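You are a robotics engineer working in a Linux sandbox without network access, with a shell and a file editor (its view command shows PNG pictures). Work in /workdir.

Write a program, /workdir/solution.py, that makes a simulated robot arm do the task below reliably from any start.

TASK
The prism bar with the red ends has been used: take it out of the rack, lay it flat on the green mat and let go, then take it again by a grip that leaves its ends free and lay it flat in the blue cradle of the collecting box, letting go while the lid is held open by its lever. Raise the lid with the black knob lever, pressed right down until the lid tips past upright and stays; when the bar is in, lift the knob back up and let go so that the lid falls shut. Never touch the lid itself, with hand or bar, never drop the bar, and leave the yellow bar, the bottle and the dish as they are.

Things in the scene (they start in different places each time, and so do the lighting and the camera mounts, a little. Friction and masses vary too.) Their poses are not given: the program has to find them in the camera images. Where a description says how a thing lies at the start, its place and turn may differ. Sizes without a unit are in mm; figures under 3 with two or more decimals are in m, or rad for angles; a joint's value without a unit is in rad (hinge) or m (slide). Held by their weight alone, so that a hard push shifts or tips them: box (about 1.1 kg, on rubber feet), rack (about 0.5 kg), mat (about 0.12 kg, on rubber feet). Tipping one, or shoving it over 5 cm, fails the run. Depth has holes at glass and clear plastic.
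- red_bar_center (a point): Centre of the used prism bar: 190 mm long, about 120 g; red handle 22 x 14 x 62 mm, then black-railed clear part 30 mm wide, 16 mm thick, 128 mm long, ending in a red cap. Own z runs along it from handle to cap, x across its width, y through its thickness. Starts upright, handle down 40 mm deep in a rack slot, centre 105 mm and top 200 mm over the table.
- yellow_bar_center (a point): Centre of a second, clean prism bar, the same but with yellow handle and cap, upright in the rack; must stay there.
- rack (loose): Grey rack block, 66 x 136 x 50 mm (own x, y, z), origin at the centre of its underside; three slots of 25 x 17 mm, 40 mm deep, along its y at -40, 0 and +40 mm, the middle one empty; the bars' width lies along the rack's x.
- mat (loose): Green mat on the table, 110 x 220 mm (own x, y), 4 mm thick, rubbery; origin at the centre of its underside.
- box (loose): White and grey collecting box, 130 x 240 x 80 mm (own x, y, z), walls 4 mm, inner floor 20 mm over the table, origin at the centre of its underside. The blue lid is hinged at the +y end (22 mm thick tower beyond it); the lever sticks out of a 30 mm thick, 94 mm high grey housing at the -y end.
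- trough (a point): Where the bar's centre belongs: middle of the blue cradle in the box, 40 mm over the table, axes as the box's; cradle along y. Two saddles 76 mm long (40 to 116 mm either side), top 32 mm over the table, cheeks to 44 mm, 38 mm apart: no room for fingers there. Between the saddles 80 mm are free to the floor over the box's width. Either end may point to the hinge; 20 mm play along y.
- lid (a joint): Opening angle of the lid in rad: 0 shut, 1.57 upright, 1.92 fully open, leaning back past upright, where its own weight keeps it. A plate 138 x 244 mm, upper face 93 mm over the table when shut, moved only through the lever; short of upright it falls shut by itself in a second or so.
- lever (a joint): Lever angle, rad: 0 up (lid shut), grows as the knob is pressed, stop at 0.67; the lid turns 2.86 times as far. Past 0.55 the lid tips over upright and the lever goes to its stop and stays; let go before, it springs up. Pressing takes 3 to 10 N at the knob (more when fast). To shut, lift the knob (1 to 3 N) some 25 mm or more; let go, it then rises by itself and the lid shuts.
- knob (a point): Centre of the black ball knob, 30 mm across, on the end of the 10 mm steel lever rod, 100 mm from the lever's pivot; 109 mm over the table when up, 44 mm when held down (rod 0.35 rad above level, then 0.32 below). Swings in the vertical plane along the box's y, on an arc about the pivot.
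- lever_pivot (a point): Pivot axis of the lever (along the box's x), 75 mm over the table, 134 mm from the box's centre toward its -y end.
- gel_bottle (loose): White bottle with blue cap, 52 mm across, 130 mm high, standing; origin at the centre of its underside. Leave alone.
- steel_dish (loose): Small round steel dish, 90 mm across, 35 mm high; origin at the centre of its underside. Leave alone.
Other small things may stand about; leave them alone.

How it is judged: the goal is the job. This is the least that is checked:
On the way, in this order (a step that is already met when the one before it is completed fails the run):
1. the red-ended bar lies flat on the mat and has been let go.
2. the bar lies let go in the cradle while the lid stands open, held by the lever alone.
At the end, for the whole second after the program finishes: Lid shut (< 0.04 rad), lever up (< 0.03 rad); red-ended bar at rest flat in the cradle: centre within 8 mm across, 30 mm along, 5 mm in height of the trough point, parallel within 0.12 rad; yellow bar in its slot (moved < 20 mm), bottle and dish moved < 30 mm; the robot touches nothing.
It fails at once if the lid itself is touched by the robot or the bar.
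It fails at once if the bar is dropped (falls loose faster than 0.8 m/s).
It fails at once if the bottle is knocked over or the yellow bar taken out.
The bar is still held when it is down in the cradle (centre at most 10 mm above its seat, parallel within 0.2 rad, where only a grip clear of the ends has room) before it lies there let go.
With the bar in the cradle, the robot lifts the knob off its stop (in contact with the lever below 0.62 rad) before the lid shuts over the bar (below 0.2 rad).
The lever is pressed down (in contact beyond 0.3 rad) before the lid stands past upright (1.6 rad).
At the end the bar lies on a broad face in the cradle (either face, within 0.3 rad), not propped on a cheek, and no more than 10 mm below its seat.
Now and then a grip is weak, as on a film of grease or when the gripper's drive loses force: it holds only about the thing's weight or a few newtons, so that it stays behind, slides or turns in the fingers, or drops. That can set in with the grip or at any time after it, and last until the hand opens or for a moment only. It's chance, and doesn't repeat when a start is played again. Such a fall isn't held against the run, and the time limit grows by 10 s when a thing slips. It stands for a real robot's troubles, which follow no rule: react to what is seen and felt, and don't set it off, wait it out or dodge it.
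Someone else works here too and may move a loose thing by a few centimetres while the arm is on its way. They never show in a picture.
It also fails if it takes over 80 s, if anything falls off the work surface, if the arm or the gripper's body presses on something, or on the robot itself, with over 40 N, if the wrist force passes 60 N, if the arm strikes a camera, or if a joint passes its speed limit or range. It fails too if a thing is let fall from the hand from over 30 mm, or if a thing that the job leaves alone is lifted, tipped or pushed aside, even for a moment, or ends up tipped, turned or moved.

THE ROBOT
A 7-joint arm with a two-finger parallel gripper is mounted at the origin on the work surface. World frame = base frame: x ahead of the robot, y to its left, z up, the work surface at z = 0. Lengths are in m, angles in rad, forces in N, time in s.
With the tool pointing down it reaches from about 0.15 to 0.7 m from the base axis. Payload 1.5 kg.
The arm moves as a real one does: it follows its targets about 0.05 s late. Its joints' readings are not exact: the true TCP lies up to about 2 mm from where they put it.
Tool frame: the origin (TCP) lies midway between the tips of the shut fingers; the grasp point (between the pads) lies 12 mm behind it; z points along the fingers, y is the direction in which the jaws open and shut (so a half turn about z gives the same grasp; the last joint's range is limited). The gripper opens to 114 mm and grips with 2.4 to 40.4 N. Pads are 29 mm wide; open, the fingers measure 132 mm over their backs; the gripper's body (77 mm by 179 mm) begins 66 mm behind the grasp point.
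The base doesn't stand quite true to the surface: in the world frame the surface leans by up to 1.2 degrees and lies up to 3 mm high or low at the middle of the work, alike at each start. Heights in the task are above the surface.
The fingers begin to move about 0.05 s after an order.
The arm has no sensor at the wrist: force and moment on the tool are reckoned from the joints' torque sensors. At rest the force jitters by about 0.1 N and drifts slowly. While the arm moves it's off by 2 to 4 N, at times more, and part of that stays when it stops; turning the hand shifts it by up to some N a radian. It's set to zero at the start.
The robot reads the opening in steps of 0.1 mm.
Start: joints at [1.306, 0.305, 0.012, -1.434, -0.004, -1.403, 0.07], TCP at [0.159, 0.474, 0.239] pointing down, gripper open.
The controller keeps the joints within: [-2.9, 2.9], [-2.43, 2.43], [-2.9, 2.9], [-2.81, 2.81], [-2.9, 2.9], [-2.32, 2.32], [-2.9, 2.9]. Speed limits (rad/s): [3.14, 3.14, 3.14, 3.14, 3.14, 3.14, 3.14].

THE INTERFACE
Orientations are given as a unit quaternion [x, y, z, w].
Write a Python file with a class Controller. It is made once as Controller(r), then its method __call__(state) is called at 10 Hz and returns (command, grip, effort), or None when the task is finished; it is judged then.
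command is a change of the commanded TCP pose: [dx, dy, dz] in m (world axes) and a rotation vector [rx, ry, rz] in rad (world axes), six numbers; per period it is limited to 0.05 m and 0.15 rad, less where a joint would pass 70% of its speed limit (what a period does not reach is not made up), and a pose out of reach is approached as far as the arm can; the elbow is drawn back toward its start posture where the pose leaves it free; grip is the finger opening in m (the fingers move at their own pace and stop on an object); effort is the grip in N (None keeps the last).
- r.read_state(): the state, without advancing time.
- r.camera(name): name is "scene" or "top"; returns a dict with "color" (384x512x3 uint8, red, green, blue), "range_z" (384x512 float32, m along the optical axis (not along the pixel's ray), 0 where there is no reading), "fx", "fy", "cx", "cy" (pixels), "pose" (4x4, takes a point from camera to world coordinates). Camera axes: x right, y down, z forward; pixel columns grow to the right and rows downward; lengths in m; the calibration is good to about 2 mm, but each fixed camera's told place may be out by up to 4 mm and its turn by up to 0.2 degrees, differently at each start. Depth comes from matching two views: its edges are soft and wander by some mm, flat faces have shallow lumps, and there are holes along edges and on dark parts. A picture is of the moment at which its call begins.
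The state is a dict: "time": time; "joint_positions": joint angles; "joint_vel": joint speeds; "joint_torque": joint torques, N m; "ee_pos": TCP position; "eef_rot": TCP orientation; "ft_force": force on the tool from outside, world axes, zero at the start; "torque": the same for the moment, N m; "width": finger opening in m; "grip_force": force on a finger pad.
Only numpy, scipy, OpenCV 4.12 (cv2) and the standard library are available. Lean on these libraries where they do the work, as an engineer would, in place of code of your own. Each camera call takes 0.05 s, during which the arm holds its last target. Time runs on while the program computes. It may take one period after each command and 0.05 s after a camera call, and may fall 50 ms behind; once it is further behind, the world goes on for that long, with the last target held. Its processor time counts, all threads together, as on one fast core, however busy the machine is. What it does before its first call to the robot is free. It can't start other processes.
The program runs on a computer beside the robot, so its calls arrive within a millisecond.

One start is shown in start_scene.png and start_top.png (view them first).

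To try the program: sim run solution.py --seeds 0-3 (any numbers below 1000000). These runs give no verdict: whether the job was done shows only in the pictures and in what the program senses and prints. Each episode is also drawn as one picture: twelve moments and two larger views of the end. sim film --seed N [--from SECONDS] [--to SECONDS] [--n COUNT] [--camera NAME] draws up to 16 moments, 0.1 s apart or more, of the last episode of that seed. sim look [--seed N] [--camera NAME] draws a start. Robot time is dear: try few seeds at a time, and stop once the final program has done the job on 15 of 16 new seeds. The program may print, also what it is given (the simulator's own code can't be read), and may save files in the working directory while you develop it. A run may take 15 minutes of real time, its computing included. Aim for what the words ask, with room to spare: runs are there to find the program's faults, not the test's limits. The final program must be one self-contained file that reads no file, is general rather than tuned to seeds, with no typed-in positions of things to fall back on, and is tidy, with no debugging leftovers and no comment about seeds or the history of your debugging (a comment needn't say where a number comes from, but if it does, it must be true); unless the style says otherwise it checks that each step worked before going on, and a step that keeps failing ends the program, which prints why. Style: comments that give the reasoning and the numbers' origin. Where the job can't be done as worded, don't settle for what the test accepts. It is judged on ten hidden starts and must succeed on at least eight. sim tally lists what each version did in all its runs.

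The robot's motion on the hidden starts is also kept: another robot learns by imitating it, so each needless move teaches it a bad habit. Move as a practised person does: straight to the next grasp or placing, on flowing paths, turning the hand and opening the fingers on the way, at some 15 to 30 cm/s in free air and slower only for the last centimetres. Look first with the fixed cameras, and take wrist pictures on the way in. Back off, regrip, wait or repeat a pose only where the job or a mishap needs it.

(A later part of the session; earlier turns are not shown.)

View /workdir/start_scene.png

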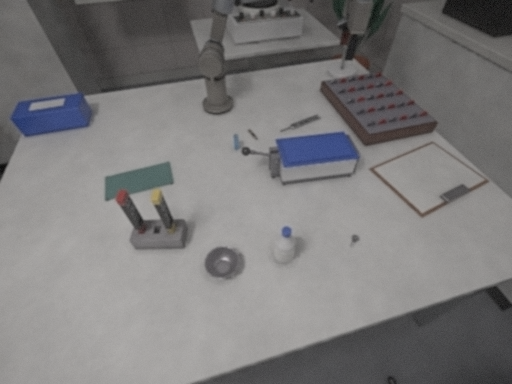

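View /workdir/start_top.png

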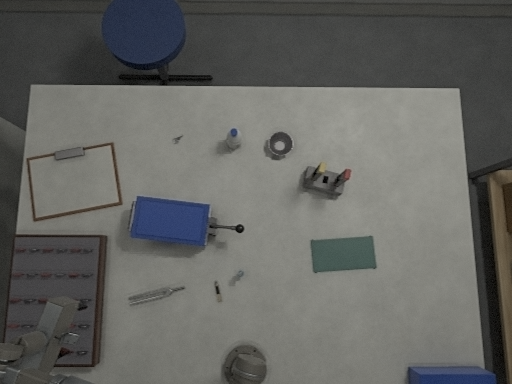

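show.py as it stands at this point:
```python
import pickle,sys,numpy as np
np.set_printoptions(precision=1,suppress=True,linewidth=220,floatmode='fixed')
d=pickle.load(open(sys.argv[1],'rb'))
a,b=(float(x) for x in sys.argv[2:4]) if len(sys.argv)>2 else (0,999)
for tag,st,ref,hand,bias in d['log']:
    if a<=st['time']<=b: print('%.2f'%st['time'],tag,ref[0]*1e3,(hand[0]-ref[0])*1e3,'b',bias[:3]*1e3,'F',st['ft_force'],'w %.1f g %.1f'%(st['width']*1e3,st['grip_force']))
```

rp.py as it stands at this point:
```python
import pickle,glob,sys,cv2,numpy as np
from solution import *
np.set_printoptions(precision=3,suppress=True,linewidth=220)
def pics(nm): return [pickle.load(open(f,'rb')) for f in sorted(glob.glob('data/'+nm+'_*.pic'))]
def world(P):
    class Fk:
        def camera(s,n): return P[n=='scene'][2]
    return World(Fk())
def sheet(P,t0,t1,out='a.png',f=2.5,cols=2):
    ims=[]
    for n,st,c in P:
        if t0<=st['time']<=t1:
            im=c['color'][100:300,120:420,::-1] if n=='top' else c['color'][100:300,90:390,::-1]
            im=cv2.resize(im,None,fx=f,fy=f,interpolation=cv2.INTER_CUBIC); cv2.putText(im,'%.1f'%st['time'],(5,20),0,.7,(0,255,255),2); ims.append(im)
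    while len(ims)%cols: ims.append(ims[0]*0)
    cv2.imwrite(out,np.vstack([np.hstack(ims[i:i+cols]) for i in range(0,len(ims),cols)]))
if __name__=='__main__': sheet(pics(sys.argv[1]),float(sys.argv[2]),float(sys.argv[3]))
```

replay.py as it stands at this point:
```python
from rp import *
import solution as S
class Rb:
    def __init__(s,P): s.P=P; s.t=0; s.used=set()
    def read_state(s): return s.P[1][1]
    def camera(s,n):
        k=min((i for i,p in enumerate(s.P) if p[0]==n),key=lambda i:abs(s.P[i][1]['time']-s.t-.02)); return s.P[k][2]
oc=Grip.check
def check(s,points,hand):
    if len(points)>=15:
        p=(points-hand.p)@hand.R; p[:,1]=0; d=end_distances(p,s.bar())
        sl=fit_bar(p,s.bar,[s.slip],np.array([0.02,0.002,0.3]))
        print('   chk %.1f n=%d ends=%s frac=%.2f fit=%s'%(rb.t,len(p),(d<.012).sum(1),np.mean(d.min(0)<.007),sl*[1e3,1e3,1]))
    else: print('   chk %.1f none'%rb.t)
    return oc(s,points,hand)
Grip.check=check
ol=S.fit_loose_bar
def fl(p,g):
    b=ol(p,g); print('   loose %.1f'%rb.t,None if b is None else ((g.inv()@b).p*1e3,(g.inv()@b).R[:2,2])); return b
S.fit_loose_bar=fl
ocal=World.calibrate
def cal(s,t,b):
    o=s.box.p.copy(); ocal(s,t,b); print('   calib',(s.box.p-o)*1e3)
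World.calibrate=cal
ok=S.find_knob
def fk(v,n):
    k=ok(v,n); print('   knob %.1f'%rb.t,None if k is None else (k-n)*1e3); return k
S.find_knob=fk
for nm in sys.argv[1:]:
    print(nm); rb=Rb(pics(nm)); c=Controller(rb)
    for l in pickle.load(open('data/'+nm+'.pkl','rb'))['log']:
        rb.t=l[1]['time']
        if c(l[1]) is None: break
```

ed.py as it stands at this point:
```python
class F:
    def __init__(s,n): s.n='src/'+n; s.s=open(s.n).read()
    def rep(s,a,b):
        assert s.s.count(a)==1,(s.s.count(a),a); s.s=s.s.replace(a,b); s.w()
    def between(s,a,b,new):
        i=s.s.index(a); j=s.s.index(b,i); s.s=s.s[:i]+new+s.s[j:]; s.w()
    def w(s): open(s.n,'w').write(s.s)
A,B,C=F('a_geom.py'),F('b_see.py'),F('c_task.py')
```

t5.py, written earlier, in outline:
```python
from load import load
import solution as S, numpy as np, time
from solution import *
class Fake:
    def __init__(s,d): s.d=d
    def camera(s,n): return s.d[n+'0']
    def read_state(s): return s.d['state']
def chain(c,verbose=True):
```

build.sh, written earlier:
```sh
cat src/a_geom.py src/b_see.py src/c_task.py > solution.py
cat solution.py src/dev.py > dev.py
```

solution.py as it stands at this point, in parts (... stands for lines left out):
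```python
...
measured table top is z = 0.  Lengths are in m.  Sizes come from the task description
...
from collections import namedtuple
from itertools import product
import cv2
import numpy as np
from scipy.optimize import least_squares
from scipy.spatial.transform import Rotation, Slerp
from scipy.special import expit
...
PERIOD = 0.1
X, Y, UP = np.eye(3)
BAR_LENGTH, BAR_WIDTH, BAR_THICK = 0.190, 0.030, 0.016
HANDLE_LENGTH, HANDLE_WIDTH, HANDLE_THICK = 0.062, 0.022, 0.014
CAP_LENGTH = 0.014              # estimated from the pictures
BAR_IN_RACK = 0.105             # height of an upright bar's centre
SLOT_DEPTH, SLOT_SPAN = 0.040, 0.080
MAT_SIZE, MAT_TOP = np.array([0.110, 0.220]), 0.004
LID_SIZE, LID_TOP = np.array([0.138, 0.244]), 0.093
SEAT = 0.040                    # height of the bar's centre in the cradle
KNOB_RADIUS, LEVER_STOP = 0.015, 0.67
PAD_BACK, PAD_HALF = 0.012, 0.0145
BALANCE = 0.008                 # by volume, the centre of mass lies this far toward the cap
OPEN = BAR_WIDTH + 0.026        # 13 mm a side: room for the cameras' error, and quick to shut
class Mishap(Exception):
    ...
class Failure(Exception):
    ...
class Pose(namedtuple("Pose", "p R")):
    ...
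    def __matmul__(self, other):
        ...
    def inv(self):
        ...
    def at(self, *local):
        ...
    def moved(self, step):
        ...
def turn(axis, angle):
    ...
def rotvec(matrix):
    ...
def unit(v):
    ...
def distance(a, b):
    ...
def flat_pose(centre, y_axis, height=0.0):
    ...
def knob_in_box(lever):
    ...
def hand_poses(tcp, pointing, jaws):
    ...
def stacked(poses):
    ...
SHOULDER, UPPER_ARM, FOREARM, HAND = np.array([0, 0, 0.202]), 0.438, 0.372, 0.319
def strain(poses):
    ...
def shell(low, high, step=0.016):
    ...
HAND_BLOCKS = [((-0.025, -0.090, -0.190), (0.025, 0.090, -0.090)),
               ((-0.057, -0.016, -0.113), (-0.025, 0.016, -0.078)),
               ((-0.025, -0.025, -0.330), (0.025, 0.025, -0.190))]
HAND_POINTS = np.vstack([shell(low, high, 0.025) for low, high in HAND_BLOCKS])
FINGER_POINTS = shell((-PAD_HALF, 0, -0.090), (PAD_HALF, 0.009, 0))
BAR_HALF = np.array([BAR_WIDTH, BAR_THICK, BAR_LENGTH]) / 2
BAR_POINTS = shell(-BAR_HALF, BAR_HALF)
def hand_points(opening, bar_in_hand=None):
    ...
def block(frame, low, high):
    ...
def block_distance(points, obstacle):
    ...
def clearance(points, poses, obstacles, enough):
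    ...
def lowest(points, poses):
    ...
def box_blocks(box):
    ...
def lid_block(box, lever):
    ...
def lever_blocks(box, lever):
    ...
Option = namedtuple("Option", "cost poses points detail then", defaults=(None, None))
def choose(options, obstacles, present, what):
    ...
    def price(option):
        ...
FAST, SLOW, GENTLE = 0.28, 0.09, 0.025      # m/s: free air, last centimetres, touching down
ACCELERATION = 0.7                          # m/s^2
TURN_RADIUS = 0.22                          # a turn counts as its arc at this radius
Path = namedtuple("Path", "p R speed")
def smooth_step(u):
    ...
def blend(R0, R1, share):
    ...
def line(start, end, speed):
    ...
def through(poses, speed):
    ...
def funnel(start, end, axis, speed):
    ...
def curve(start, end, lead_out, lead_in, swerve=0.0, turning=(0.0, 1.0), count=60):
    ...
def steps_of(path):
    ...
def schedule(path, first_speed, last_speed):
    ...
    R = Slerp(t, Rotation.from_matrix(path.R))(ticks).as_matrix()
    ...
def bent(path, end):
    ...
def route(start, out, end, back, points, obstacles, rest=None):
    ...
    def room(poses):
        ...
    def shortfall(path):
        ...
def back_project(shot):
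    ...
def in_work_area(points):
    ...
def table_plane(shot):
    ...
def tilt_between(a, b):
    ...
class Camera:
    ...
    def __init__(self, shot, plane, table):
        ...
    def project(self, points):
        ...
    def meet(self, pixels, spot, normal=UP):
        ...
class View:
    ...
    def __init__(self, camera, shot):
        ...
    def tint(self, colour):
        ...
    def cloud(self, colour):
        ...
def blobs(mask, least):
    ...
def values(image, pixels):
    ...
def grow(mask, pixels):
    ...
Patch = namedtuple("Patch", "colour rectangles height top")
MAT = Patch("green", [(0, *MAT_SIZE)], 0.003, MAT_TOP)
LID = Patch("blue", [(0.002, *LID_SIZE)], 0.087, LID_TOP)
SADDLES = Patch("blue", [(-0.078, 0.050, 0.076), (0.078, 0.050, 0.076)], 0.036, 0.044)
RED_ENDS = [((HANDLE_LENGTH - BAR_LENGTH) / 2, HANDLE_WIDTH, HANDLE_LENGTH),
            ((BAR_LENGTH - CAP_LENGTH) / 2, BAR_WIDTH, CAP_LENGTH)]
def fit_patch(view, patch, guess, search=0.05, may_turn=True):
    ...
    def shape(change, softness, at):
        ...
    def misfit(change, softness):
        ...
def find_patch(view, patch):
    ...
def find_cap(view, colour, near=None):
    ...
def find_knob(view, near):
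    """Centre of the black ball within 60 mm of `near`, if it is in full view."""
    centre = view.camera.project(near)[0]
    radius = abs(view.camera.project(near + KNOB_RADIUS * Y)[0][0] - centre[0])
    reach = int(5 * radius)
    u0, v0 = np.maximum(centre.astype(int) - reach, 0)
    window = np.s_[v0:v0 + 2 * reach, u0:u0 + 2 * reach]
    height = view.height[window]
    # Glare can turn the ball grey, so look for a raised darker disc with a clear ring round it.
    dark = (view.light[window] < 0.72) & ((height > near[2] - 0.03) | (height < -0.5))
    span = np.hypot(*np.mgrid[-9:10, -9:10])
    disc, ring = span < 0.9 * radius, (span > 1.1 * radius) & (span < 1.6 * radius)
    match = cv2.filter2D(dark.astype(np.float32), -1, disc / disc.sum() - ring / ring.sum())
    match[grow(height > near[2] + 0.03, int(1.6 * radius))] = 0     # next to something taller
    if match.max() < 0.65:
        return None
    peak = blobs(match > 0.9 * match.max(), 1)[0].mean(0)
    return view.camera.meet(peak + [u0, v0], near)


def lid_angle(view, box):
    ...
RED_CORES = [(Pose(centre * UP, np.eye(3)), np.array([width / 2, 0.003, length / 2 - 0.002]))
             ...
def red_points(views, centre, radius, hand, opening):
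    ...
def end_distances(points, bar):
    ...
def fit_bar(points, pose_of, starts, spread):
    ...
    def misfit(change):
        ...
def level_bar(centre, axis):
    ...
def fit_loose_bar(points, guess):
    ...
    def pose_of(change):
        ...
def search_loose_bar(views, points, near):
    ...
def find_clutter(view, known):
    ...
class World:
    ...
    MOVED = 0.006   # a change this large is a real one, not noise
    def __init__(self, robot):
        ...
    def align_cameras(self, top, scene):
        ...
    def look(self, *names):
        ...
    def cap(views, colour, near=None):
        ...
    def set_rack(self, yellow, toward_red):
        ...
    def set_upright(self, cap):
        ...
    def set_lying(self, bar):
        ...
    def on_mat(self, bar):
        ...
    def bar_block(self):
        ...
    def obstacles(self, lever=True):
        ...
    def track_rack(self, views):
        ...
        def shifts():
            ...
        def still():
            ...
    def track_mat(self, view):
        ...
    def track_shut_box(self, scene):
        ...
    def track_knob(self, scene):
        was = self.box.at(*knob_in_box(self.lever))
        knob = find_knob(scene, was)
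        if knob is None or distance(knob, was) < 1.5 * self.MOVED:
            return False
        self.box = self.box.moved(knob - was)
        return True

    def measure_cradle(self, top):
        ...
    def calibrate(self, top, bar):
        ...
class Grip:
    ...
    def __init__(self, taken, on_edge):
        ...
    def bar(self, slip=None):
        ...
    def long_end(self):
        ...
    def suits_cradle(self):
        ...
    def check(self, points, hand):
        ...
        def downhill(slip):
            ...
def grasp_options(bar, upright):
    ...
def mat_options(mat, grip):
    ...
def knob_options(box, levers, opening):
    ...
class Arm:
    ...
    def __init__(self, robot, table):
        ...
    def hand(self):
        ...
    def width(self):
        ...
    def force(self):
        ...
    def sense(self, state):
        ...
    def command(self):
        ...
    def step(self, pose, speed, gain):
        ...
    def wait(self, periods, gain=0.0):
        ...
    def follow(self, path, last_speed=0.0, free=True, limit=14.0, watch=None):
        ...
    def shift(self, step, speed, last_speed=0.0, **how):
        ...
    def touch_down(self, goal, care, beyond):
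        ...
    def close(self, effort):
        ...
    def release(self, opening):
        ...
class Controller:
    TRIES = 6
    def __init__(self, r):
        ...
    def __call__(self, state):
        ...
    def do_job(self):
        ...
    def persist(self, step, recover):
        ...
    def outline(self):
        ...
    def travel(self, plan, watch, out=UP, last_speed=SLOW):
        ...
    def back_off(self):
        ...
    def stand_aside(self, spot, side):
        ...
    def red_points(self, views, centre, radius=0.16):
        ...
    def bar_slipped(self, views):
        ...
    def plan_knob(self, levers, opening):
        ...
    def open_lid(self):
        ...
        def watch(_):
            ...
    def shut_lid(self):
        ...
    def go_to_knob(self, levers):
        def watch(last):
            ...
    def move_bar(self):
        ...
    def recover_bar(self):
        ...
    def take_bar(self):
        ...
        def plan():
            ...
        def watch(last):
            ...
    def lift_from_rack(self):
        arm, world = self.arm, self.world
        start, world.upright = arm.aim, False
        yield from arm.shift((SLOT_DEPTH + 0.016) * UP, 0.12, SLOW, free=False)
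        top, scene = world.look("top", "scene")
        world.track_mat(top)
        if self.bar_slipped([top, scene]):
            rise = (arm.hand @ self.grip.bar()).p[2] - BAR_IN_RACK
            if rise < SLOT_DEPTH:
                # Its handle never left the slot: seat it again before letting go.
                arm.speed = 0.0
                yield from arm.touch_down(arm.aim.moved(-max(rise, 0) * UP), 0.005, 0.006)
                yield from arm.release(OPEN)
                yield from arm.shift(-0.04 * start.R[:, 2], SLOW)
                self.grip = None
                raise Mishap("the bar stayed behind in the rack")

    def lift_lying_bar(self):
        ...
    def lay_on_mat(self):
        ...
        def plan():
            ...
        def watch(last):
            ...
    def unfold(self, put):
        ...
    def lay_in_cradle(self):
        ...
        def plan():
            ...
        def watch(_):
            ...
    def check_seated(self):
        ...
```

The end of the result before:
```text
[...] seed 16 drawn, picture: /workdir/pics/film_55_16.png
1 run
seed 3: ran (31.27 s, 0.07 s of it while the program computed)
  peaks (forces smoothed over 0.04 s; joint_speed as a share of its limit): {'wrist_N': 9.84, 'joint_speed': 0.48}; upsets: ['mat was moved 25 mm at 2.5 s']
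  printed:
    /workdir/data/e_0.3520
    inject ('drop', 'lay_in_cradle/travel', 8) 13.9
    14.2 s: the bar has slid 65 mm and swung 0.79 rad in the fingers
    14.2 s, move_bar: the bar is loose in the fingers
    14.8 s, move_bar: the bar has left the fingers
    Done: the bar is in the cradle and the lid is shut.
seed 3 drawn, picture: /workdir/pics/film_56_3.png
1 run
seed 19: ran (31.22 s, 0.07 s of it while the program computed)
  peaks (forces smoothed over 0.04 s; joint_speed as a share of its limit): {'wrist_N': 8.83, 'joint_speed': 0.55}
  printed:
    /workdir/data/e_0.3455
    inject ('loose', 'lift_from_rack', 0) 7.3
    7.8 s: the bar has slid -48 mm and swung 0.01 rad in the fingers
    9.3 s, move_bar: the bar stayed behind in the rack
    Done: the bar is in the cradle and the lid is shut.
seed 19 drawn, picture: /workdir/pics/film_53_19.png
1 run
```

```bash
cd /workdir; python3 show.py data/e_0.3455.pkl 7 19 | awk '{print $2}' | uniq -c; python3 show.py data/e_0.3455.pkl 7.7 13 | cut -c1-150; python3 rp.py e_0.3160 10 17.5
```

View /workdir/a.png

```text
      3 take_bar/close/wait
      6 take_bar/lift_from_rack/shift/follow
      6 take_bar/lift_from_rack/touch_down
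      2 take_bar/lift_from_rack/release/wait
      6 take_bar/lift_from_rack/shift/follow
      5 back_off/shift/follow
      8 take_bar/travel/follow
      6 take_bar/follow
      5 take_bar/close/wait
      6 take_bar/lift_from_rack/shift/follow
     19 lay_on_mat/travel/follow
      3 lay_on_mat/touch_down/follow
      4 lay_on_mat/touch_down
      2 lay_on_mat/release/wait
     12 take_bar/travel/follow
      4 take_bar/follow
      4 take_bar/close/wait
      2 take_bar/lift_lying_bar/shift/follow
     10 lay_in_cradle/travel/follow
7.72 take_bar/lift_from_rack/shift/follow 1ms [ 619.1 -230.2  202.9] [ 0.5  1.6 -5.0] b [-0.5  2.9 -2.5] F [ 0.5  1.3 -2.5] w 33.0 g 40.0
7.83 take_bar/lift_from_rack/shift/follow 32ms [ 619.1 -230.2  213.3] [ 0.6  1.4 -4.3] b [-0.5  2.9 -2.5] F [ 0.5 -0.0 -1.1] w 33.0 g 40.0
8.03 take_bar/lift_from_rack/touch_down 0ms [ 619.1 -230.2  210.8] [1.5 1.5 4.2] b [-0.9  2.5 -2.5] F [ 0.3  1.4 -1.6] w 33.0 g 40.0
8.12 take_bar/lift_from_rack/touch_down 0ms [ 619.1 -230.2  208.3] [1.7 1.6 4.8] b [-1.3  2.1 -2.5] F [ 0.2  2.2 -1.7] w 33.0 g 40.0
8.22 take_bar/lift_from_rack/touch_down 1ms [ 619.1 -230.2  205.8] [1.1 1.3 4.9] b [-1.6  1.8 -2.5] F [ 0.4  0.7 -1.5] w 33.0 g 40.0
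8.32 take_bar/lift_from_rack/touch_down 0ms [ 619.1 -230.2  203.3] [0.6 1.2 3.8] b [-1.8  1.5 -2.5] F [-1.0  0.4 -1.9] w 33.0 g 40.0
8.43 take_bar/lift_from_rack/touch_down 0ms [ 619.1 -230.2  200.8] [0.2 1.0 2.7] b [-1.8  1.2 -2.5] F [-0.1  0.4 -2.1] w 33.0 g 40.0
8.53 take_bar/lift_from_rack/touch_down 0ms [ 619.1 -230.2  205.0] [-0.4  0.6 -2.4] b [-1.8  1.2 -2.5] F [ 1.8  1.9 -1.1] w 33.0 g 40.0
8.62 take_bar/lift_from_rack/release/wait 0ms [ 619.1 -230.2  205.0] [-2.2 -0.7 -2.3] b [-1.8  1.2 -2.5] F [ 0.9  3.0 -1.7] w 35.5 g 0.0
8.72 take_bar/lift_from_rack/release/wait 0ms [ 619.1 -230.2  205.0] [-2.1 -0.7 -2.2] b [-1.8  1.2 -2.5] F [ 0.2  1.8 -2.3] w 45.3 g 0.0
8.82 take_bar/lift_from_rack/shift/follow 1ms [ 619.0 -228.2  207.8] [-1.9 -2.4 -3.7] b [-1.3  1.6 -1.8] F [ 0.2  2.3 -2.7] w 54.2 g 0.0
8.93 take_bar/lift_from_rack/shift/follow 0ms [ 618.8 -223.6  214.2] [-2.5 -5.8 -6.3] b [-0.6  2.6 -0.9] F [ 0.7  1.8 -2.6] w 55.8 g 0.0
9.03 take_bar/lift_from_rack/shift/follow 1ms [ 618.5 -218.5  221.1] [-1.8 -6.4 -4.1] b [-0.2  3.7 -0.6] F [-0.9  0.2 -3.1] w 56.0 g 0.0
9.12 take_bar/lift_from_rack/shift/follow 0ms [ 618.2 -213.4  228.1] [ 0.4 -2.6 -2.1] b [-0.3  3.8 -0.7] F [ 0.0  0.4 -1.4] w 56.0 g 0.0
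9.22 take_bar/lift_from_rack/shift/follow 0ms [ 618.0 -208.7  234.5] [ 2.2  2.4 -1.5] b [-0.8  2.8 -1.0] F [ 0.6  2.1 -2.4] w 56.0 g 0.0
9.32 take_bar/lift_from_rack/shift/follow 2ms [ 617.9 -206.7  237.3] [1.8 2.9 0.8] b [-1.2  1.9 -1.5] F [-0.2  1.4 -2.5] w 56.0 g 0.0
9.43 back_off/shift/follow 0ms [ 617.9 -206.7  241.6] [ 0.7  2.9 -1.0] b [-1.4  1.1 -1.7] F [ 1.5  1.7 -2.9] w 56.0 g 0.0
9.53 back_off/shift/follow 0ms [ 617.9 -206.7  253.4] [-0.1  2.1 -5.9] b [-1.4  1.0 -1.6] F [ 0.8  1.9 -3.1] w 56.0 g 0.0
9.62 back_off/shift/follow 0ms [ 617.9 -206.7  271.2] [-0.1  0.8 -8.0] b [-1.4  1.0 -1.6] F [ 0.9  0.8 -2.4] w 56.0 g 0.0
9.72 back_off/shift/follow 0ms [ 617.9 -206.7  283.0] [ 0.4 -0.1 -3.0] b [-1.5  1.0 -2.0] F [-0.0  2.5 -1.7] w 56.0 g 0.0
9.82 back_off/shift/follow 57ms [ 617.9 -206.7  287.3] [-0.1 -0.2  0.5] b [-1.5  1.1 -2.5] F [ 2.0  1.5 -1.3] w 56.0 g 0.0
10.03 take_bar/travel/follow 2ms [ 617.9 -206.5  290.3] [-1.1 -0.1 -1.2] b [-1.2  1.1 -2.6] F [ 2.4  1.2 -1.8] w 58.4 g 0.0
10.12 take_bar/travel/follow 0ms [ 617.6 -205.3  290.2] [-1.1 -1.4  0.1] b [-0.9  1.3 -2.6] F [ 1.9  1.9 -2.8] w 61.6 g 0.0
10.22 take_bar/travel/follow 0ms [ 617.3 -203.3  282.7] [ 0.5 -3.0  6.1] b [-0.9  1.4 -2.7] F [-0.6 -0.4 -0.5] w 61.9 g 0.0
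10.32 take_bar/travel/follow 0ms [ 616.7 -200.8  268.6] [ 2.6 -3.2  9.8] b [-1.0  1.5 -2.9] F [ 1.5  0.7 -1.1] w 62.0 g 0.0
10.43 take_bar/travel/follow 0ms [ 616.1 -198.3  247.8] [ 0.6 -2.6 14.4] b [-1.1  1.6 -3.2] F [0.9 2.7 0.6] w 62.0 g 0.0
10.53 take_bar/travel/follow 0ms [ 615.6 -197.3  223.3] [ 1.8  0.3 15.7] b [-1.1  1.6 -3.5] F [ 0.5  1.0 -0.9] w 62.0 g 0.0
10.62 take_bar/travel/follow 0ms [ 615.4 -198.8  204.9] [ 3.6  4.6 10.7] b [-1.3  1.4 -3.7] F [-0.2  2.0 -1.2] w 62.0 g 0.0
10.72 take_bar/travel/follow 17ms [ 615.5 -202.9  193.6] [3.0 5.6 7.0] b [-2.1  0.4 -4.3] F [-0.2  2.4 -2.5] w 62.0 g 0.0
10.88 take_bar/follow 0ms [ 615.7 -207.9  186.8] [2.2 4.0 4.9] b [-2.7 -0.1 -4.9] F [ 0.4  1.5 -0.7] w 62.0 g 0.0
10.97 take_bar/follow 0ms [ 616.0 -212.9  180.0] [0.3 2.6 2.8] b [-2.7 -0.3 -4.9] F [ 0.8  1.0 -1.9] w 62.0 g 0.0
11.07 take_bar/follow 0ms [ 616.2 -217.9  173.1] [-0.8  1.2  1.7] b [-2.6 -0.1 -4.6] F [ 1.7  0.2 -1.4] w 62.0 g 0.0
11.18 take_bar/follow 0ms [ 616.5 -222.9  166.3] [-1.1  0.8  1.3] b [-2.3  0.2 -4.3] F [-0.1 -0.0 -1.1] w 62.0 g 0.0
11.28 take_bar/follow 1ms [ 616.7 -227.6  159.8] [-1.1  0.7  1.2] b [-2.1  0.5 -3.9] F [-0.2  1.5 -0.6] w 62.0 g 0.0
11.38 take_bar/follow 0ms [ 616.8 -229.4  157.3] [-1.7 -1.3 -0.9] b [-1.7  1.0 -3.4] F [ 0.8  2.7 -1.0] w 62.0 g 0.0
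11.47 take_bar/close/wait 0ms [ 616.8 -229.4  157.3] [-2.0 -4.1 -1.2] b [-1.2  2.0 -3.1] F [ 0.0  1.9 -2.3] w 59.6 g 0.0
11.57 take_bar/close/wait 0ms [ 616.8 -229.4  157.3] [-1.6 -3.1 -1.4] b [-0.8  2.8 -2.8] F [-0.6  0.7 -1.9] w 49.8 g 0.0
11.68 take_bar/close/wait 0ms [ 616.8 -229.4  157.3] [-0.9 -1.0 -1.4] b [-0.5  3.0 -2.4] F [ 1.4  0.9 -2.2] w 38.7 g 0.0
11.78 take_bar/close/wait 0ms [ 616.8 -229.4  157.3] [ 0.2  1.2 -1.2] b [-0.5  3.0 -2.4] F [ 1.8  1.1 -0.7] w 29.6 g 40.0
11.88 take_bar/close/wait 1ms [ 616.8 -229.4  157.3] [ 0.0  0.9 -1.2] b [-0.5  3.0 -2.4] F [1.7 0.5 0.3] w 29.6 g 40.0
11.97 take_bar/lift_from_rack/shift/follow 0ms [ 616.8 -229.4  161.2] [-0.5  1.9 -5.1] b [-0.5  3.0 -2.4] F [ 1.2  0.2 -2.3] w 29.6 g 40.0
12.07 take_bar/lift_from_rack/shift/follow 0ms [ 616.8 -229.4  169.4] [-1.2  2.7 -8.5] b [-0.5  3.0 -2.4] F [ 1.4  0.6 -4.9] w 29.6 g 40.0
12.18 take_bar/lift_from_rack/shift/follow 0ms [ 616.8 -229.4  180.5] [-0.6  2.6 -8.2] b [-0.5  3.0 -2.4] F [ 1.0 -1.2 -4.2] w 29.6 g 40.0
12.28 take_bar/lift_from_rack/shift/follow 0ms [ 616.8 -229.4  191.7] [ 0.4  2.3 -6.2] b [-0.5  3.0 -2.4] F [ 0.8  2.1 -3.3] w 29.6 g 40.0
12.38 take_bar/lift_from_rack/shift/follow 1ms [ 616.8 -229.4  202.9] [ 0.6  2.2 -5.4] b [-0.5  3.0 -2.4] F [ 0.8  1.7 -4.4] w 29.6 g 40.0
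12.47 take_bar/lift_from_rack/shift/follow 72ms [ 616.8 -229.4  213.3] [ 0.6  1.9 -4.6] b [-0.5  3.0 -2.4] F [ 0.2  0.5 -4.9] w 29.6 g 40.0
12.68 lay_on_mat/travel/follow 0ms [ 615.3 -230.3  220.1] [ 0.8  3.9 -5.4] b [-0.5  2.9 -2.3] F [ 1.1  2.1 -5.2] w 29.6 g 40.0
12.78 lay_on_mat/travel/follow 0ms [ 610.4 -232.8  224.5] [ 3.8  5.1 -3.4] b [-0.6  2.7 -2.2] F [ 0.6  2.1 -4.6] w 29.6 g 40.0
12.88 lay_on_mat/travel/follow 0ms [ 602.4 -237.0  225.7] [ 5.1  5.2 -1.0] b [-0.7  2.5 -2.2] F [ 0.9  2.2 -3.6] w 29.6 g 40.0
12.97 lay_on_mat/travel/follow 0ms [ 591.9 -242.6  223.7] [4.7 5.2 0.9] b [-0.8  2.3 -2.2] F [ 1.2  2.9 -3.5] w 29.6 g 40.0
```

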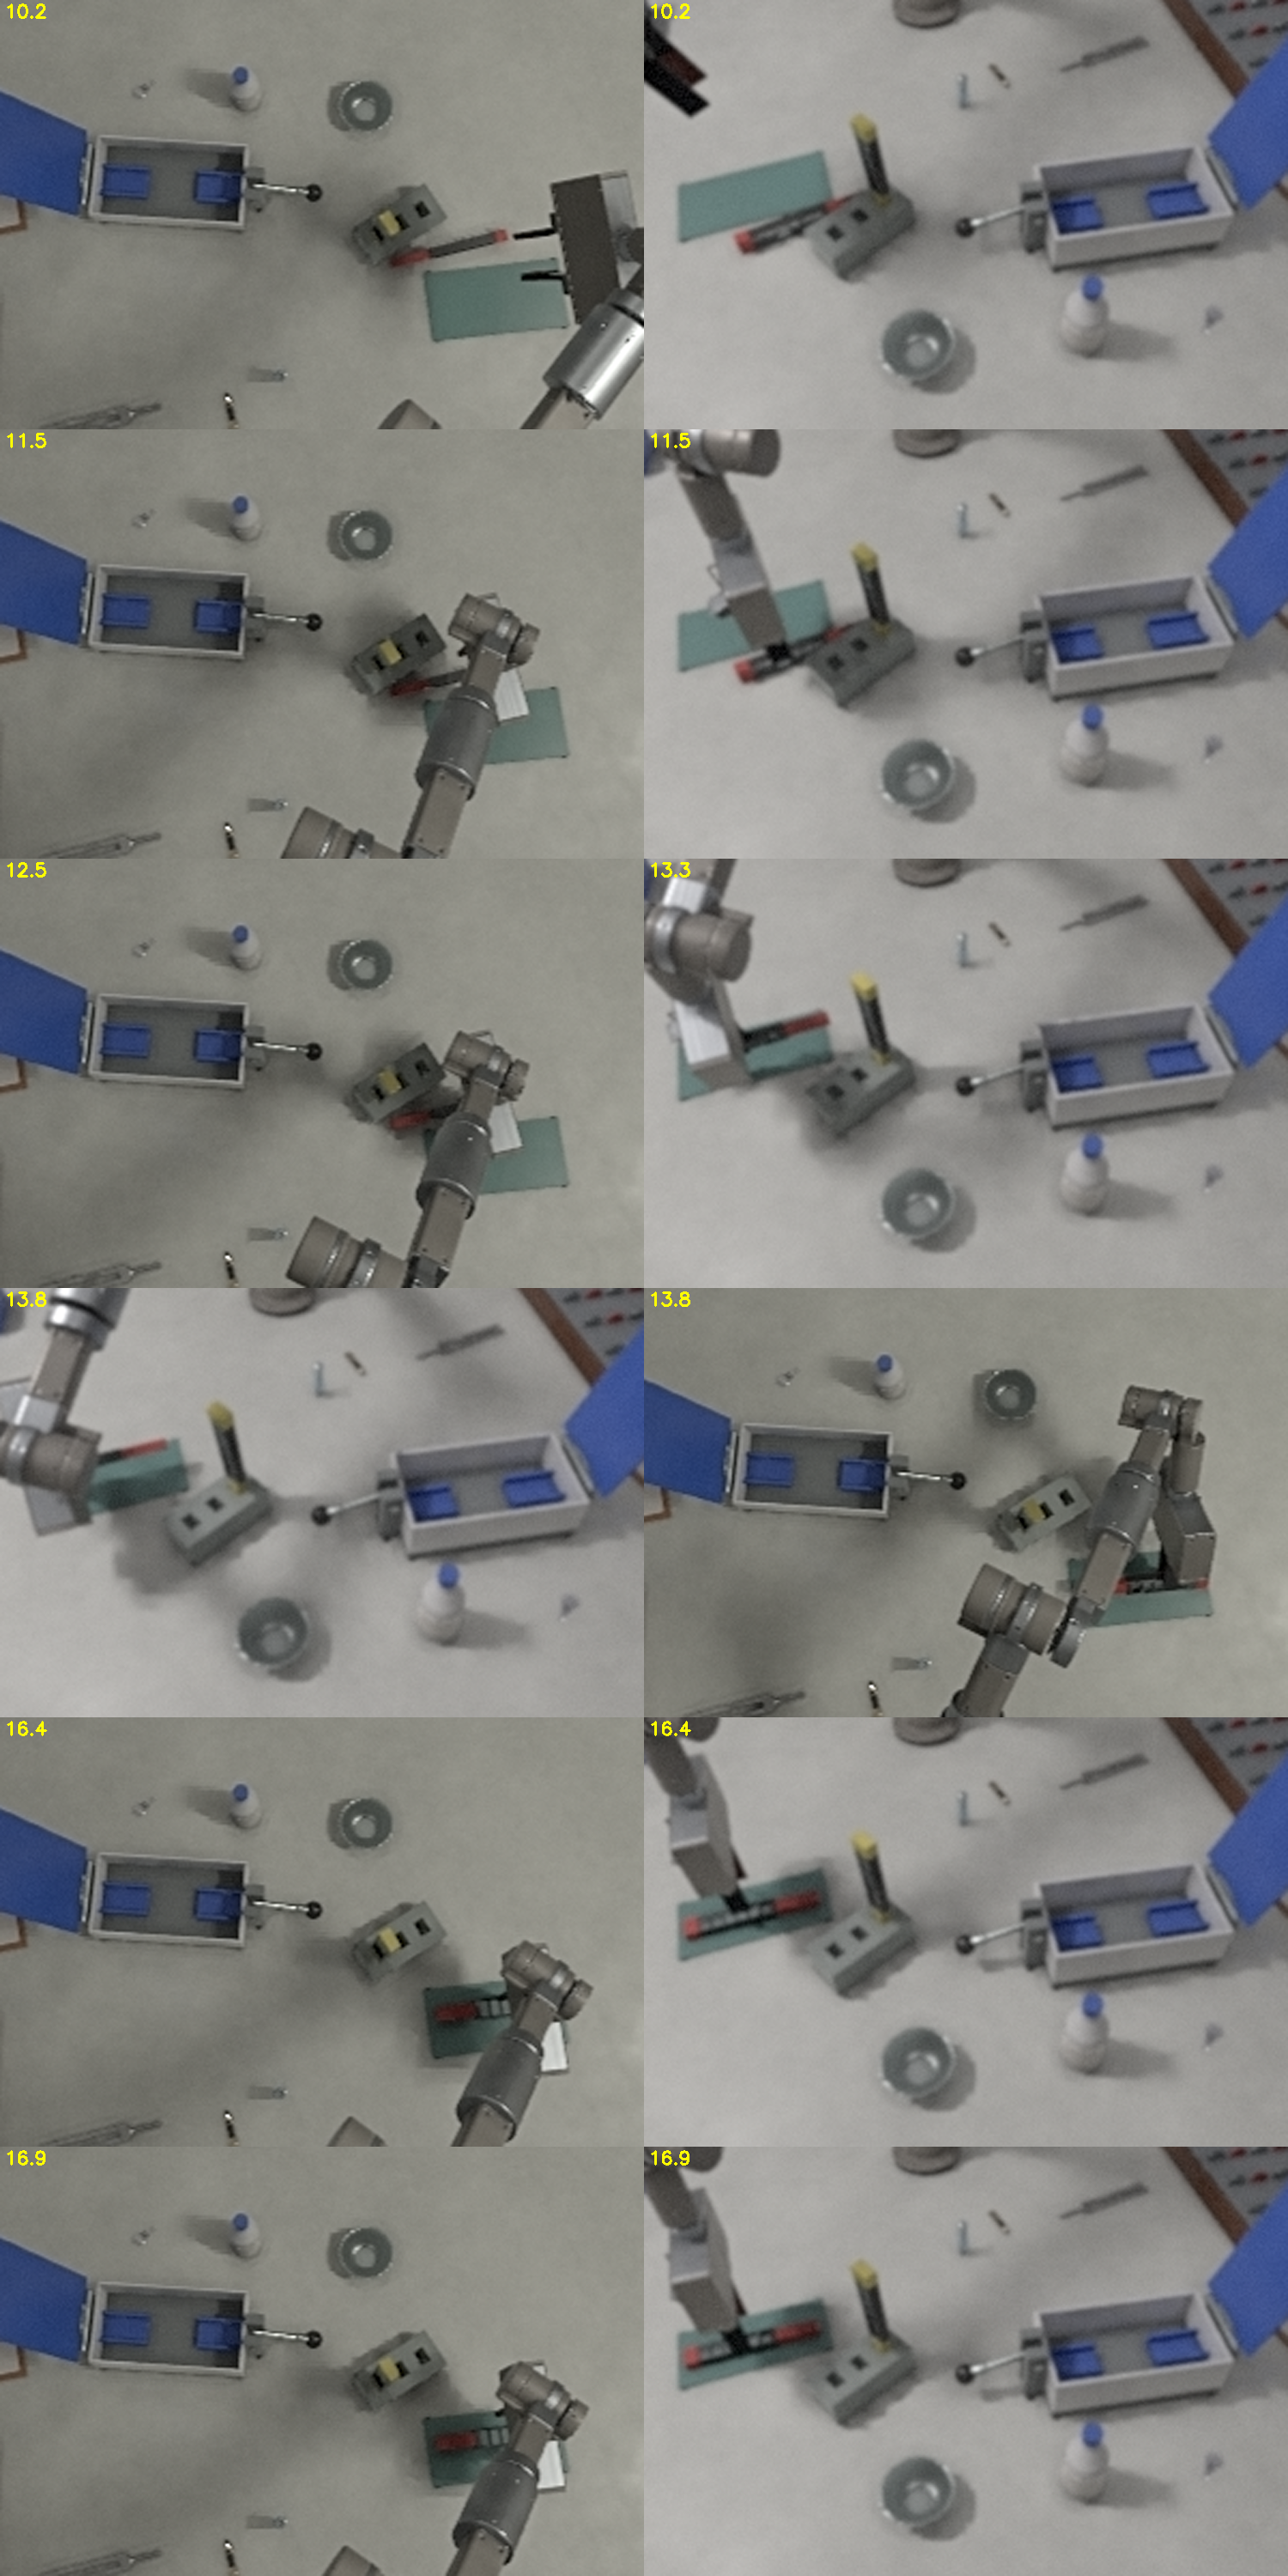

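```bash
cd /workdir; python3 show.py data/e_0.3455.pkl 17 32 | awk '{print $2}' | uniq -c; python3 replay.py e_0.3455 | tail -16; python3 rp.py e_0.3455 17.5 22.5
```

View /workdir/a.png

```text
      3 take_bar/follow
      4 take_bar/close/wait
      2 take_bar/lift_lying_bar/shift/follow
     23 lay_in_cradle/travel/follow
     16 lay_in_cradle/stand_aside/travel/follow
     17 lay_in_cradle/travel/follow
      7 lay_in_cradle/touch_down/follow
      8 lay_in_cradle/touch_down
      2 lay_in_cradle/release/wait
      4 lay_in_cradle/shift/follow
     12 lay_in_cradle/go_to_knob/travel/follow
      6 follow
      4 close/wait
      6 follow
      2 release/wait
      7 shift/follow
   knob 18.5 [2.074 1.818 0.   ]
   chk 19.2 n=155 ends=[109  45] frac=0.97 fit=[-2.297  1.807  0.007]
   knob 19.2 [9.159 0.151 0.   ]
   chk 19.8 n=148 ends=[107  40] frac=0.97 fit=[-2.094  1.89  -0.002]
   knob 19.8 [-8.132  0.745  0.   ]
   chk 20.4 n=180 ends=[110  57] frac=0.82 fit=[-5.776  1.293  0.002]
   knob 20.4 [-6.549  0.374  0.   ]
   chk 22.7 n=156 ends=[107  49] frac=0.91 fit=[-2.719  2.587 -0.004]
   knob 22.7 [2.439 1.998 0.   ]
   chk 23.3 n=152 ends=[104  43] frac=0.93 fit=[-3.978  2.463 -0.007]
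   knob 23.3 [2.057 0.337 0.   ]
   chk 23.9 n=166 ends=[105  57] frac=0.88 fit=[-4.887  2.439 -0.006]
   knob 23.9 [2.057 0.337 0.   ]
   knob 26.6 [2.975 0.705 0.   ]
   loose 27.3 (array([-3.584,  0.76 , -3.771]), array([-0.003,  0.019]))
Done: the bar is in the cradle and the lid is shut.
```

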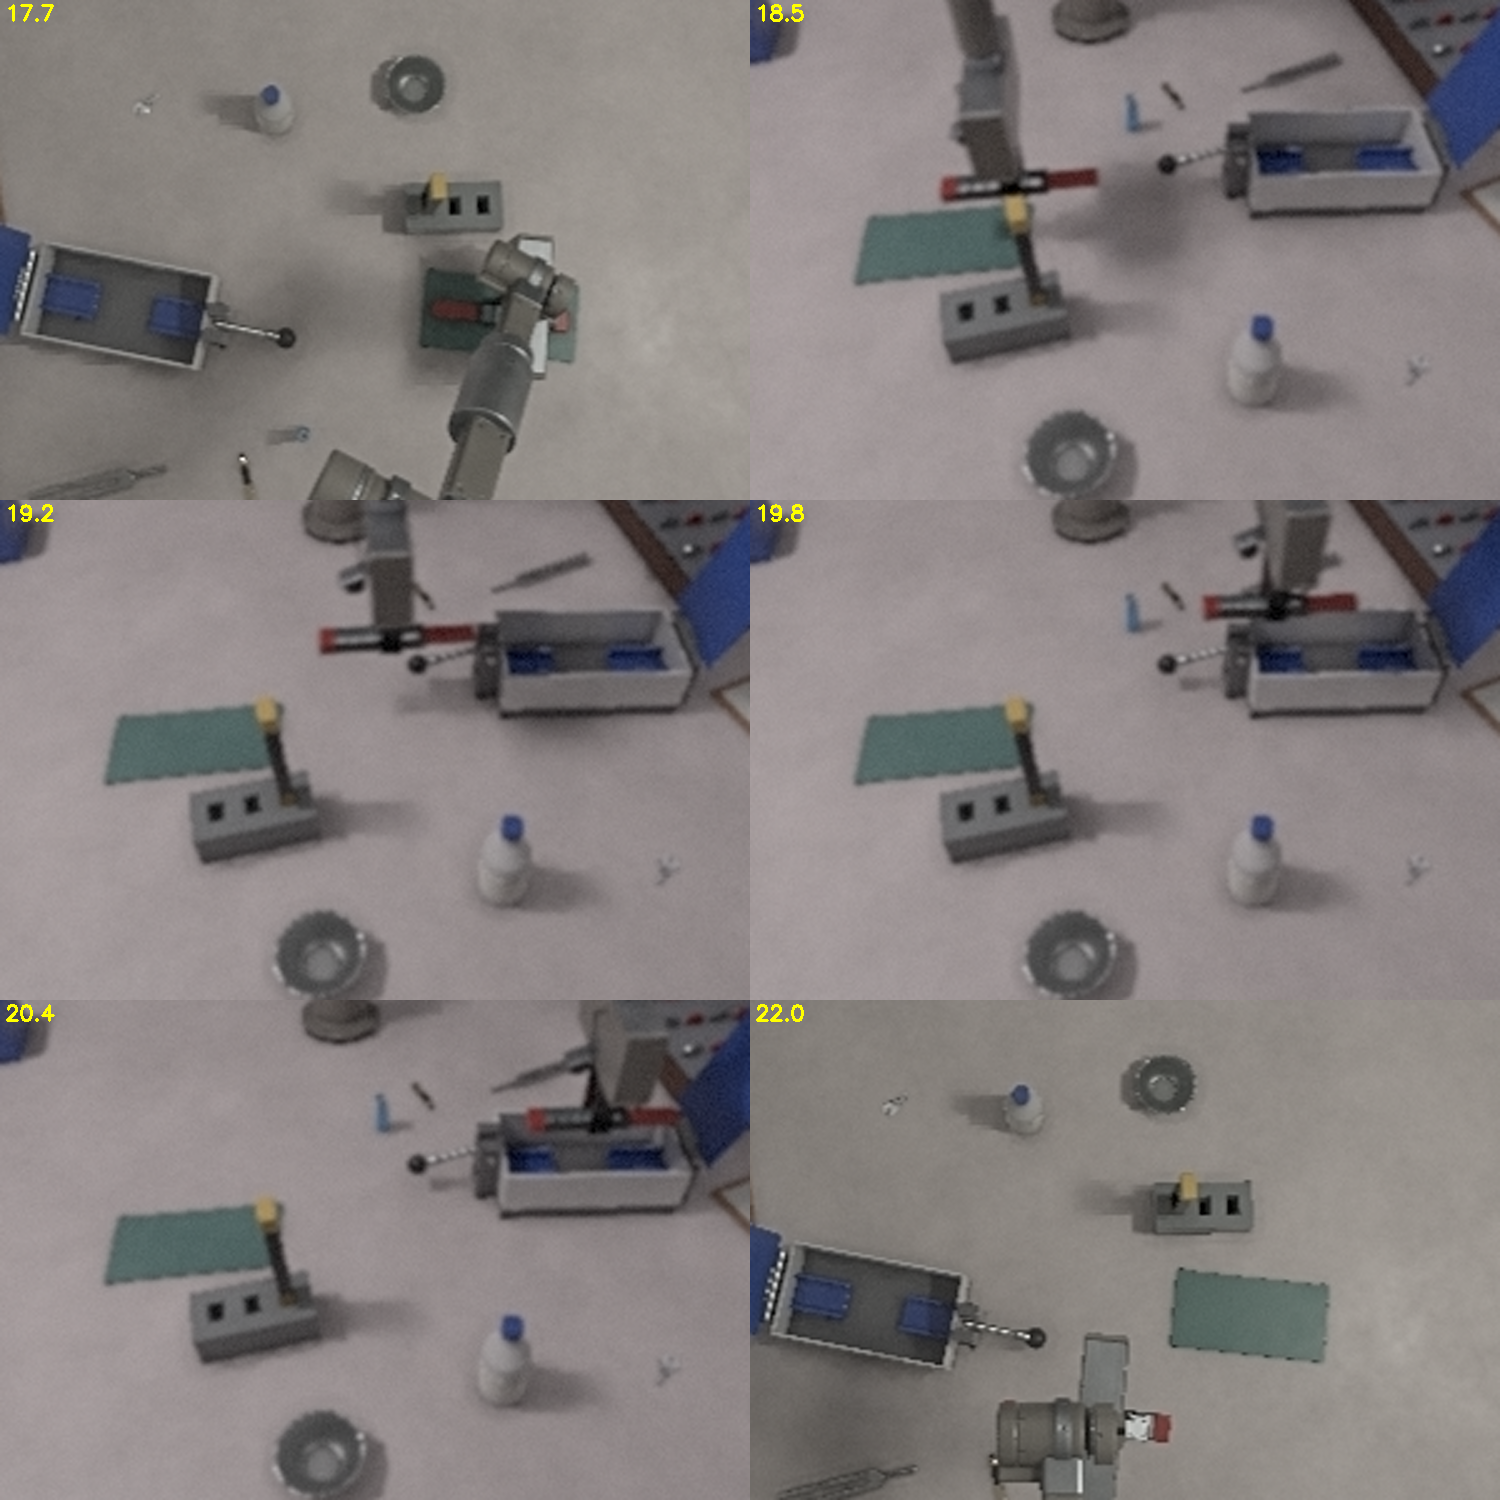

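```bash
cd /workdir; python3 - <<'E'
from ed import *
B.between("    match[grow(height >","    return view.camera.meet(peak",'''    if match.max() < 0.65:
        return None
    peak = blobs(match > 0.9 * match.max(), 1)[0]
    if values(grow(height > near[2] + 0.03, int(1.6 * radius)), peak).any():
        return None     # something taller is in the way, or nearly
''')
B.rep("meet(peak + [u0","meet(peak.mean(0) + [u0")
B.rep("distance(knob, was) < 1.5 * self.MOVED","distance(knob, was) < 2 * self.MOVED")
C.rep("                yield from arm.shift(-0.04 * start.R[:, 2], SLOW)\n","")
C.rep("        start, world.upright = arm.aim, False\n","        world.upright = False\n")
E
sh build.sh; cat > t9.py <<'E'
from t5 import *
import copy,sys
D=load(); rng=np.random.default_rng(int(sys.argv[1])); U=rng.uniform; n=0; fails=0
def fp(x,y,a): return Pose(np.array([x,y,0.]),turn(UP,a))
def gap(p,lo,hi,q,lo2,hi2): return block_distance(shell(np.r_[lo,0],np.r_[hi,.001],.005)@p.R.T+p.p,block(q,np.r_[lo2,0],np.r_[hi2,.1])).min()
c0=Controller(Fake(D[0])); w=c0.world; start=c0.arm.aim
import re
while n<100:
    box=fp(U(.46,.67),U(.07,.29),U(-.23,.23)); rack=fp(U(.47,.67),U(-.38,-.14),U(-.58,.58)+np.pi*rng.integers(2)); mat=fp(U(.32,.51),U(-.39,-.15),U(-.15,.15))
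    BX=((-.065,-.15),(.065,.14));KN=((-.015,-.245),(.015,-.1));RK=((-.033,-.068),(.033,.068));MT=((-.055,-.11),(.055,.11))
    if min(gap(rack,*RK,box,*BX),gap(rack,*RK,box,*KN),gap(rack,*RK,mat,*MT))<.025 or gap(mat,*MT,box,*BX)<.02 or gap(mat,*MT,box,*KN)<.005: continue
    n+=1; w.box,w.rack,w.mat,w.lever,w.clutter=box,rack,mat,0.,[]; w.set_upright(rack.at(0,.04,0)); c0.arm.aim=start
    try:
        o=chain(c0); cl=[int(x) for x in re.findall(r'clr (\d+)',o)]+[int(x) for x in re.findall(r'\((\d+),\(',o)]; st=[int(x) for x in re.findall(r'\),(\d+)\)',o)]
        if min(cl)<9 or 'NOSUIT' in o or max(st)>12 or 'turn 3' in o or 'turn 2' in o: print(o,'red',w.rack.at(0,.04,0)[:2])
    except Failure as f: fails+=1; print('FAIL',f,box.at(*knob_in_box(0))[:2],rack.p[:2],rack.R[:2,1],mat.p[:2])
print(fails,n)
E
for i in 1 2 3 4; do OMP_NUM_THREADS=1 python3 t9.py $i > o$i.txt & done; wait; cat o?.txt
```

```text
knobtilt 0.00 grasp c0.001 clr 40 mat c0.000 clr 40 turn 1.6 re c0.008 NOSUIT bottle 40 [(29,(1.0),0),(19,(1.4),6),(16,(1.1),0),(13,(1.6),0),(0,(1.0),0),(0,(1.2),0)] [2, 3, 54, 17, 2, 10, 2, 15, 6] red [ 0.505 -0.229]
knobtilt 0.00 grasp c0.005 clr 15 mat c0.000 clr 40 turn 2.8 re c0.000 bottle 40 [(29,(1.0),0),(17,(1.3),16),(16,(1.1),15),(13,(1.4),0),(14,(1.1),0),(20,(1.2),0)] [2, 8, 34, 23, 5, 7, 3, 6, 6] red [ 0.639 -0.4  ]
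knobtilt 0.00 grasp c0.012 clr 4 mat c0.000 clr 40 turn 1.6 re c0.000 bottle 40 [(29,(1.0),0),(22,(1.2),0),(16,(1.2),0),(13,(1.3),0),(14,(1.0),0),(20,(1.2),0)] [2, 9, 15, 19, 32, 9, 3, 3, 6] red [ 0.662 -0.272]
knobtilt 0.00 grasp c0.000 clr 40 mat c0.000 clr 40 turn 1.6 re c0.008 NOSUIT bottle 40 [(29,(1.0),0),(26,(1.5),11),(16,(1.1),0),(13,(1.6),0),(0,(1.1),0),(0,(1.2),0)] [2, 3, 114, 24, 3, 13, 2, 7, 7] red [ 0.555 -0.304]
knobtilt 0.00 grasp c0.012 clr 4 mat c0.000 clr 40 turn 1.6 re c0.000 bottle 40 [(29,(1.0),0),(22,(1.3),0),(16,(1.1),0),(13,(1.3),0),(14,(1.1),0),(20,(1.2),0)] [2, 9, 18, 17, 10, 7, 2, 10, 6] red [ 0.666 -0.244]
knobtilt 0.00 grasp c0.001 clr 40 mat c0.002 clr 40 turn 1.6 re c0.000 bottle 40 [(29,(1.0),0),(23,(1.1),13),(16,(1.1),4),(11,(1.8),0),(14,(1.0),0),(20,(1.2),0)] [2, 9, 2, 18, 9, 7, 2, 2, 6] red [ 0.681 -0.21 ]
knobtilt 0.00 grasp c0.005 clr 15 mat c0.000 clr 40 turn 1.6 re c0.000 bottle 40 [(29,(1.0),0),(15,(1.2),18),(16,(1.1),16),(13,(1.4),0),(14,(1.1),0),(20,(1.2),0)] [2, 10, 32, 20, 7, 9, 2, 8, 7] red [ 0.647 -0.358]
0 100
knobtilt 0.00 grasp c0.001 clr 40 mat c0.002 clr 30 turn 1.6 re c0.000 bottle 40 [(29,(1.0),0),(23,(1.7),13),(16,(1.2),0),(13,(1.8),0),(14,(1.1),0),(20,(1.2),0)] [2, 4, 68, 18, 11, 8, 2, 56, 6] red [ 0.51  -0.196]
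knobtilt 0.00 grasp c0.005 clr 15 mat c0.004 clr 40 turn 1.6 re c0.000 bottle 40 [(29,(1.0),0),(18,(1.5),15),(16,(1.1),8),(13,(1.4),0),(14,(1.0),0),(20,(1.2),0)] [2, 9, 110, 23, 7, 8, 2, 2, 6] red [ 0.599 -0.41 ]
knobtilt 0.00 grasp c0.012 clr 4 mat c0.000 clr 23 turn 1.7 re c0.000 bottle 40 [(29,(1.0),0),(22,(1.3),0),(16,(1.1),0),(13,(1.3),0),(14,(1.1),0),(20,(1.2),0)] [2, 9, 12, 19, 16, 8, 3, 7, 6] red [ 0.656 -0.259]
knobtilt 0.00 grasp c0.012 clr 4 mat c0.000 clr 40 turn 1.7 re c0.000 bottle 40 [(29,(1.0),0),(22,(1.3),0),(16,(1.1),0),(13,(1.3),0),(14,(1.1),0),(20,(1.2),0)] [2, 10, 20, 21, 14, 8, 2, 6, 6] red [ 0.64  -0.241]
knobtilt 0.00 grasp c0.012 clr 4 mat c0.000 clr 40 turn 1.7 re c0.000 bottle 40 [(29,(1.0),0),(22,(1.2),0),(16,(1.1),0),(13,(1.3),0),(14,(1.0),0),(20,(1.2),0)] [2, 10, 17, 20, 11, 9, 2, 2, 6] red [ 0.657 -0.191]
0 100
knobtilt 0.00 grasp c0.000 clr 40 mat c0.000 clr 40 turn 1.6 re c0.008 NOSUIT bottle 40 [(29,(1.0),0),(22,(1.5),0),(16,(1.1),0),(13,(1.6),0),(0,(1.1),0),(0,(1.2),0)] [2, 2, 69, 17, 2, 11, 2, 7, 7] red [ 0.503 -0.246]
knobtilt 0.00 grasp c0.012 clr 4 mat c0.000 clr 40 turn 1.6 re c0.000 bottle 40 [(29,(1.0),0),(22,(1.4),3),(16,(1.1),0),(13,(1.3),0),(14,(1.0),0),(20,(1.2),0)] [2, 8, 16, 17, 10, 7, 2, 2, 6] red [ 0.662 -0.266]
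knobtilt 0.00 grasp c0.005 clr 15 mat c0.002 clr 40 turn 1.6 re c0.000 bottle 40 [(29,(1.0),0),(17,(1.3),19),(16,(1.1),17),(13,(1.4),1),(14,(1.0),0),(20,(1.2),0)] [2, 8, 24, 20, 2, 7, 2, 2, 6] red [ 0.639 -0.392]
knobtilt 0.00 grasp c0.012 clr 4 mat c0.000 clr 40 turn 1.6 re c0.000 bottle 40 [(29,(1.0),0),(22,(1.4),0),(16,(1.1),0),(13,(1.3),0),(14,(1.0),0),(20,(1.2),0)] [2, 10, 20, 22, 20, 9, 3, 6, 7] red [ 0.638 -0.115]
knobtilt 0.00 grasp c0.001 clr 40 mat c0.000 clr 40 turn 1.6 re c0.000 bottle 40 [(29,(1.0),0),(23,(1.1),19),(16,(1.4),14),(11,(1.8),0),(14,(1.1),0),(20,(1.2),0)] [2, 10, 2, 18, 21, 9, 3, 7, 7] red [ 0.676 -0.271]
0 100
knobtilt 0.00 grasp c0.012 clr 4 mat c0.000 clr 40 turn 1.6 re c0.000 bottle 40 [(29,(1.0),0),(22,(1.1),0),(16,(1.1),0),(13,(1.3),0),(14,(1.1),0),(20,(1.2),0)] [2, 10, 6, 19, 8, 9, 3, 7, 6] red [ 0.676 -0.266]
knobtilt 0.00 grasp c0.001 clr 40 mat c0.000 clr 40 turn 1.6 re c0.000 bottle 40 [(29,(1.0),0),(23,(1.7),17),(16,(1.1),0),(13,(1.8),0),(14,(1.0),0),(20,(1.2),0)] [2, 5, 133, 17, 2, 7, 2, 9, 6] red [ 0.585 -0.258]
knobtilt 0.00 grasp c0.005 clr 15 mat c0.000 clr 24 turn 3.1 re c0.000 bottle 40 [(29,(1.0),0),(18,(1.4),0),(16,(1.1),0),(13,(1.4),0),(14,(1.1),0),(20,(1.2),0)] [2, 5, 18, 23, 10, 8, 3, 6, 6] red [ 0.618 -0.272]
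knobtilt 0.00 grasp c0.001 clr 40 mat c0.000 clr 40 turn 1.6 re c0.000 bottle 40 [(29,(1.0),0),(23,(1.7),14),(16,(1.1),0),(13,(1.8),0),(14,(1.0),0),(20,(1.2),0)] [1, 4, 133, 17, 2, 8, 2, 9, 6] red [ 0.521 -0.292]
knobtilt 0.00 grasp c0.012 clr 4 mat c0.000 clr 40 turn 1.6 re c0.000 bottle 40 [(29,(1.0),0),(22,(1.4),0),(16,(1.1),0),(13,(1.3),0),(14,(1.1),0),(20,(1.2),0)] [2, 9, 23, 17, 19, 7, 2, 7, 6] red [ 0.681 -0.142]
knobtilt 0.00 grasp c0.012 clr 4 mat c0.000 clr 40 turn 1.6 re c0.000 bottle 40 [(29,(1.0),0),(22,(1.2),0),(16,(1.1),0),(13,(1.3),0),(14,(1.1),0),(20,(1.2),0)] [2, 8, 7, 19, 49, 7, 2, 5, 5] red [ 0.671 -0.139]
knobtilt 0.00 grasp c0.012 clr 4 mat c0.002 clr 25 turn 1.7 re c0.000 bottle 40 [(29,(1.0),0),(22,(1.2),0),(16,(1.1),0),(13,(1.3),0),(14,(1.1),0),(20,(1.2),0)] [2, 9, 11, 22, 16, 8, 3, 8, 7] red [ 0.654 -0.115]
knobtilt 0.00 grasp c0.001 clr 40 mat c0.000 clr 40 turn 1.6 re c0.000 bottle 40 [(29,(1.0),0),(23,(1.5),15),(16,(1.1),0),(13,(1.8),0),(14,(1.0),0),(20,(1.2),0)] [2, 5, 105, 18, 2, 8, 2, 3, 6] red [ 0.539 -0.382]
knobtilt 0.00 grasp c0.001 clr 40 mat c0.000 clr 40 turn 1.6 re c0.000 bottle 40 [(29,(1.0),0),(23,(1.4),15),(16,(1.1),0),(13,(1.8),0),(14,(1.0),0),(20,(1.2),0)] [2, 6, 139, 18, 2, 7, 2, 2, 6] red [ 0.538 -0.357]
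0 100
```

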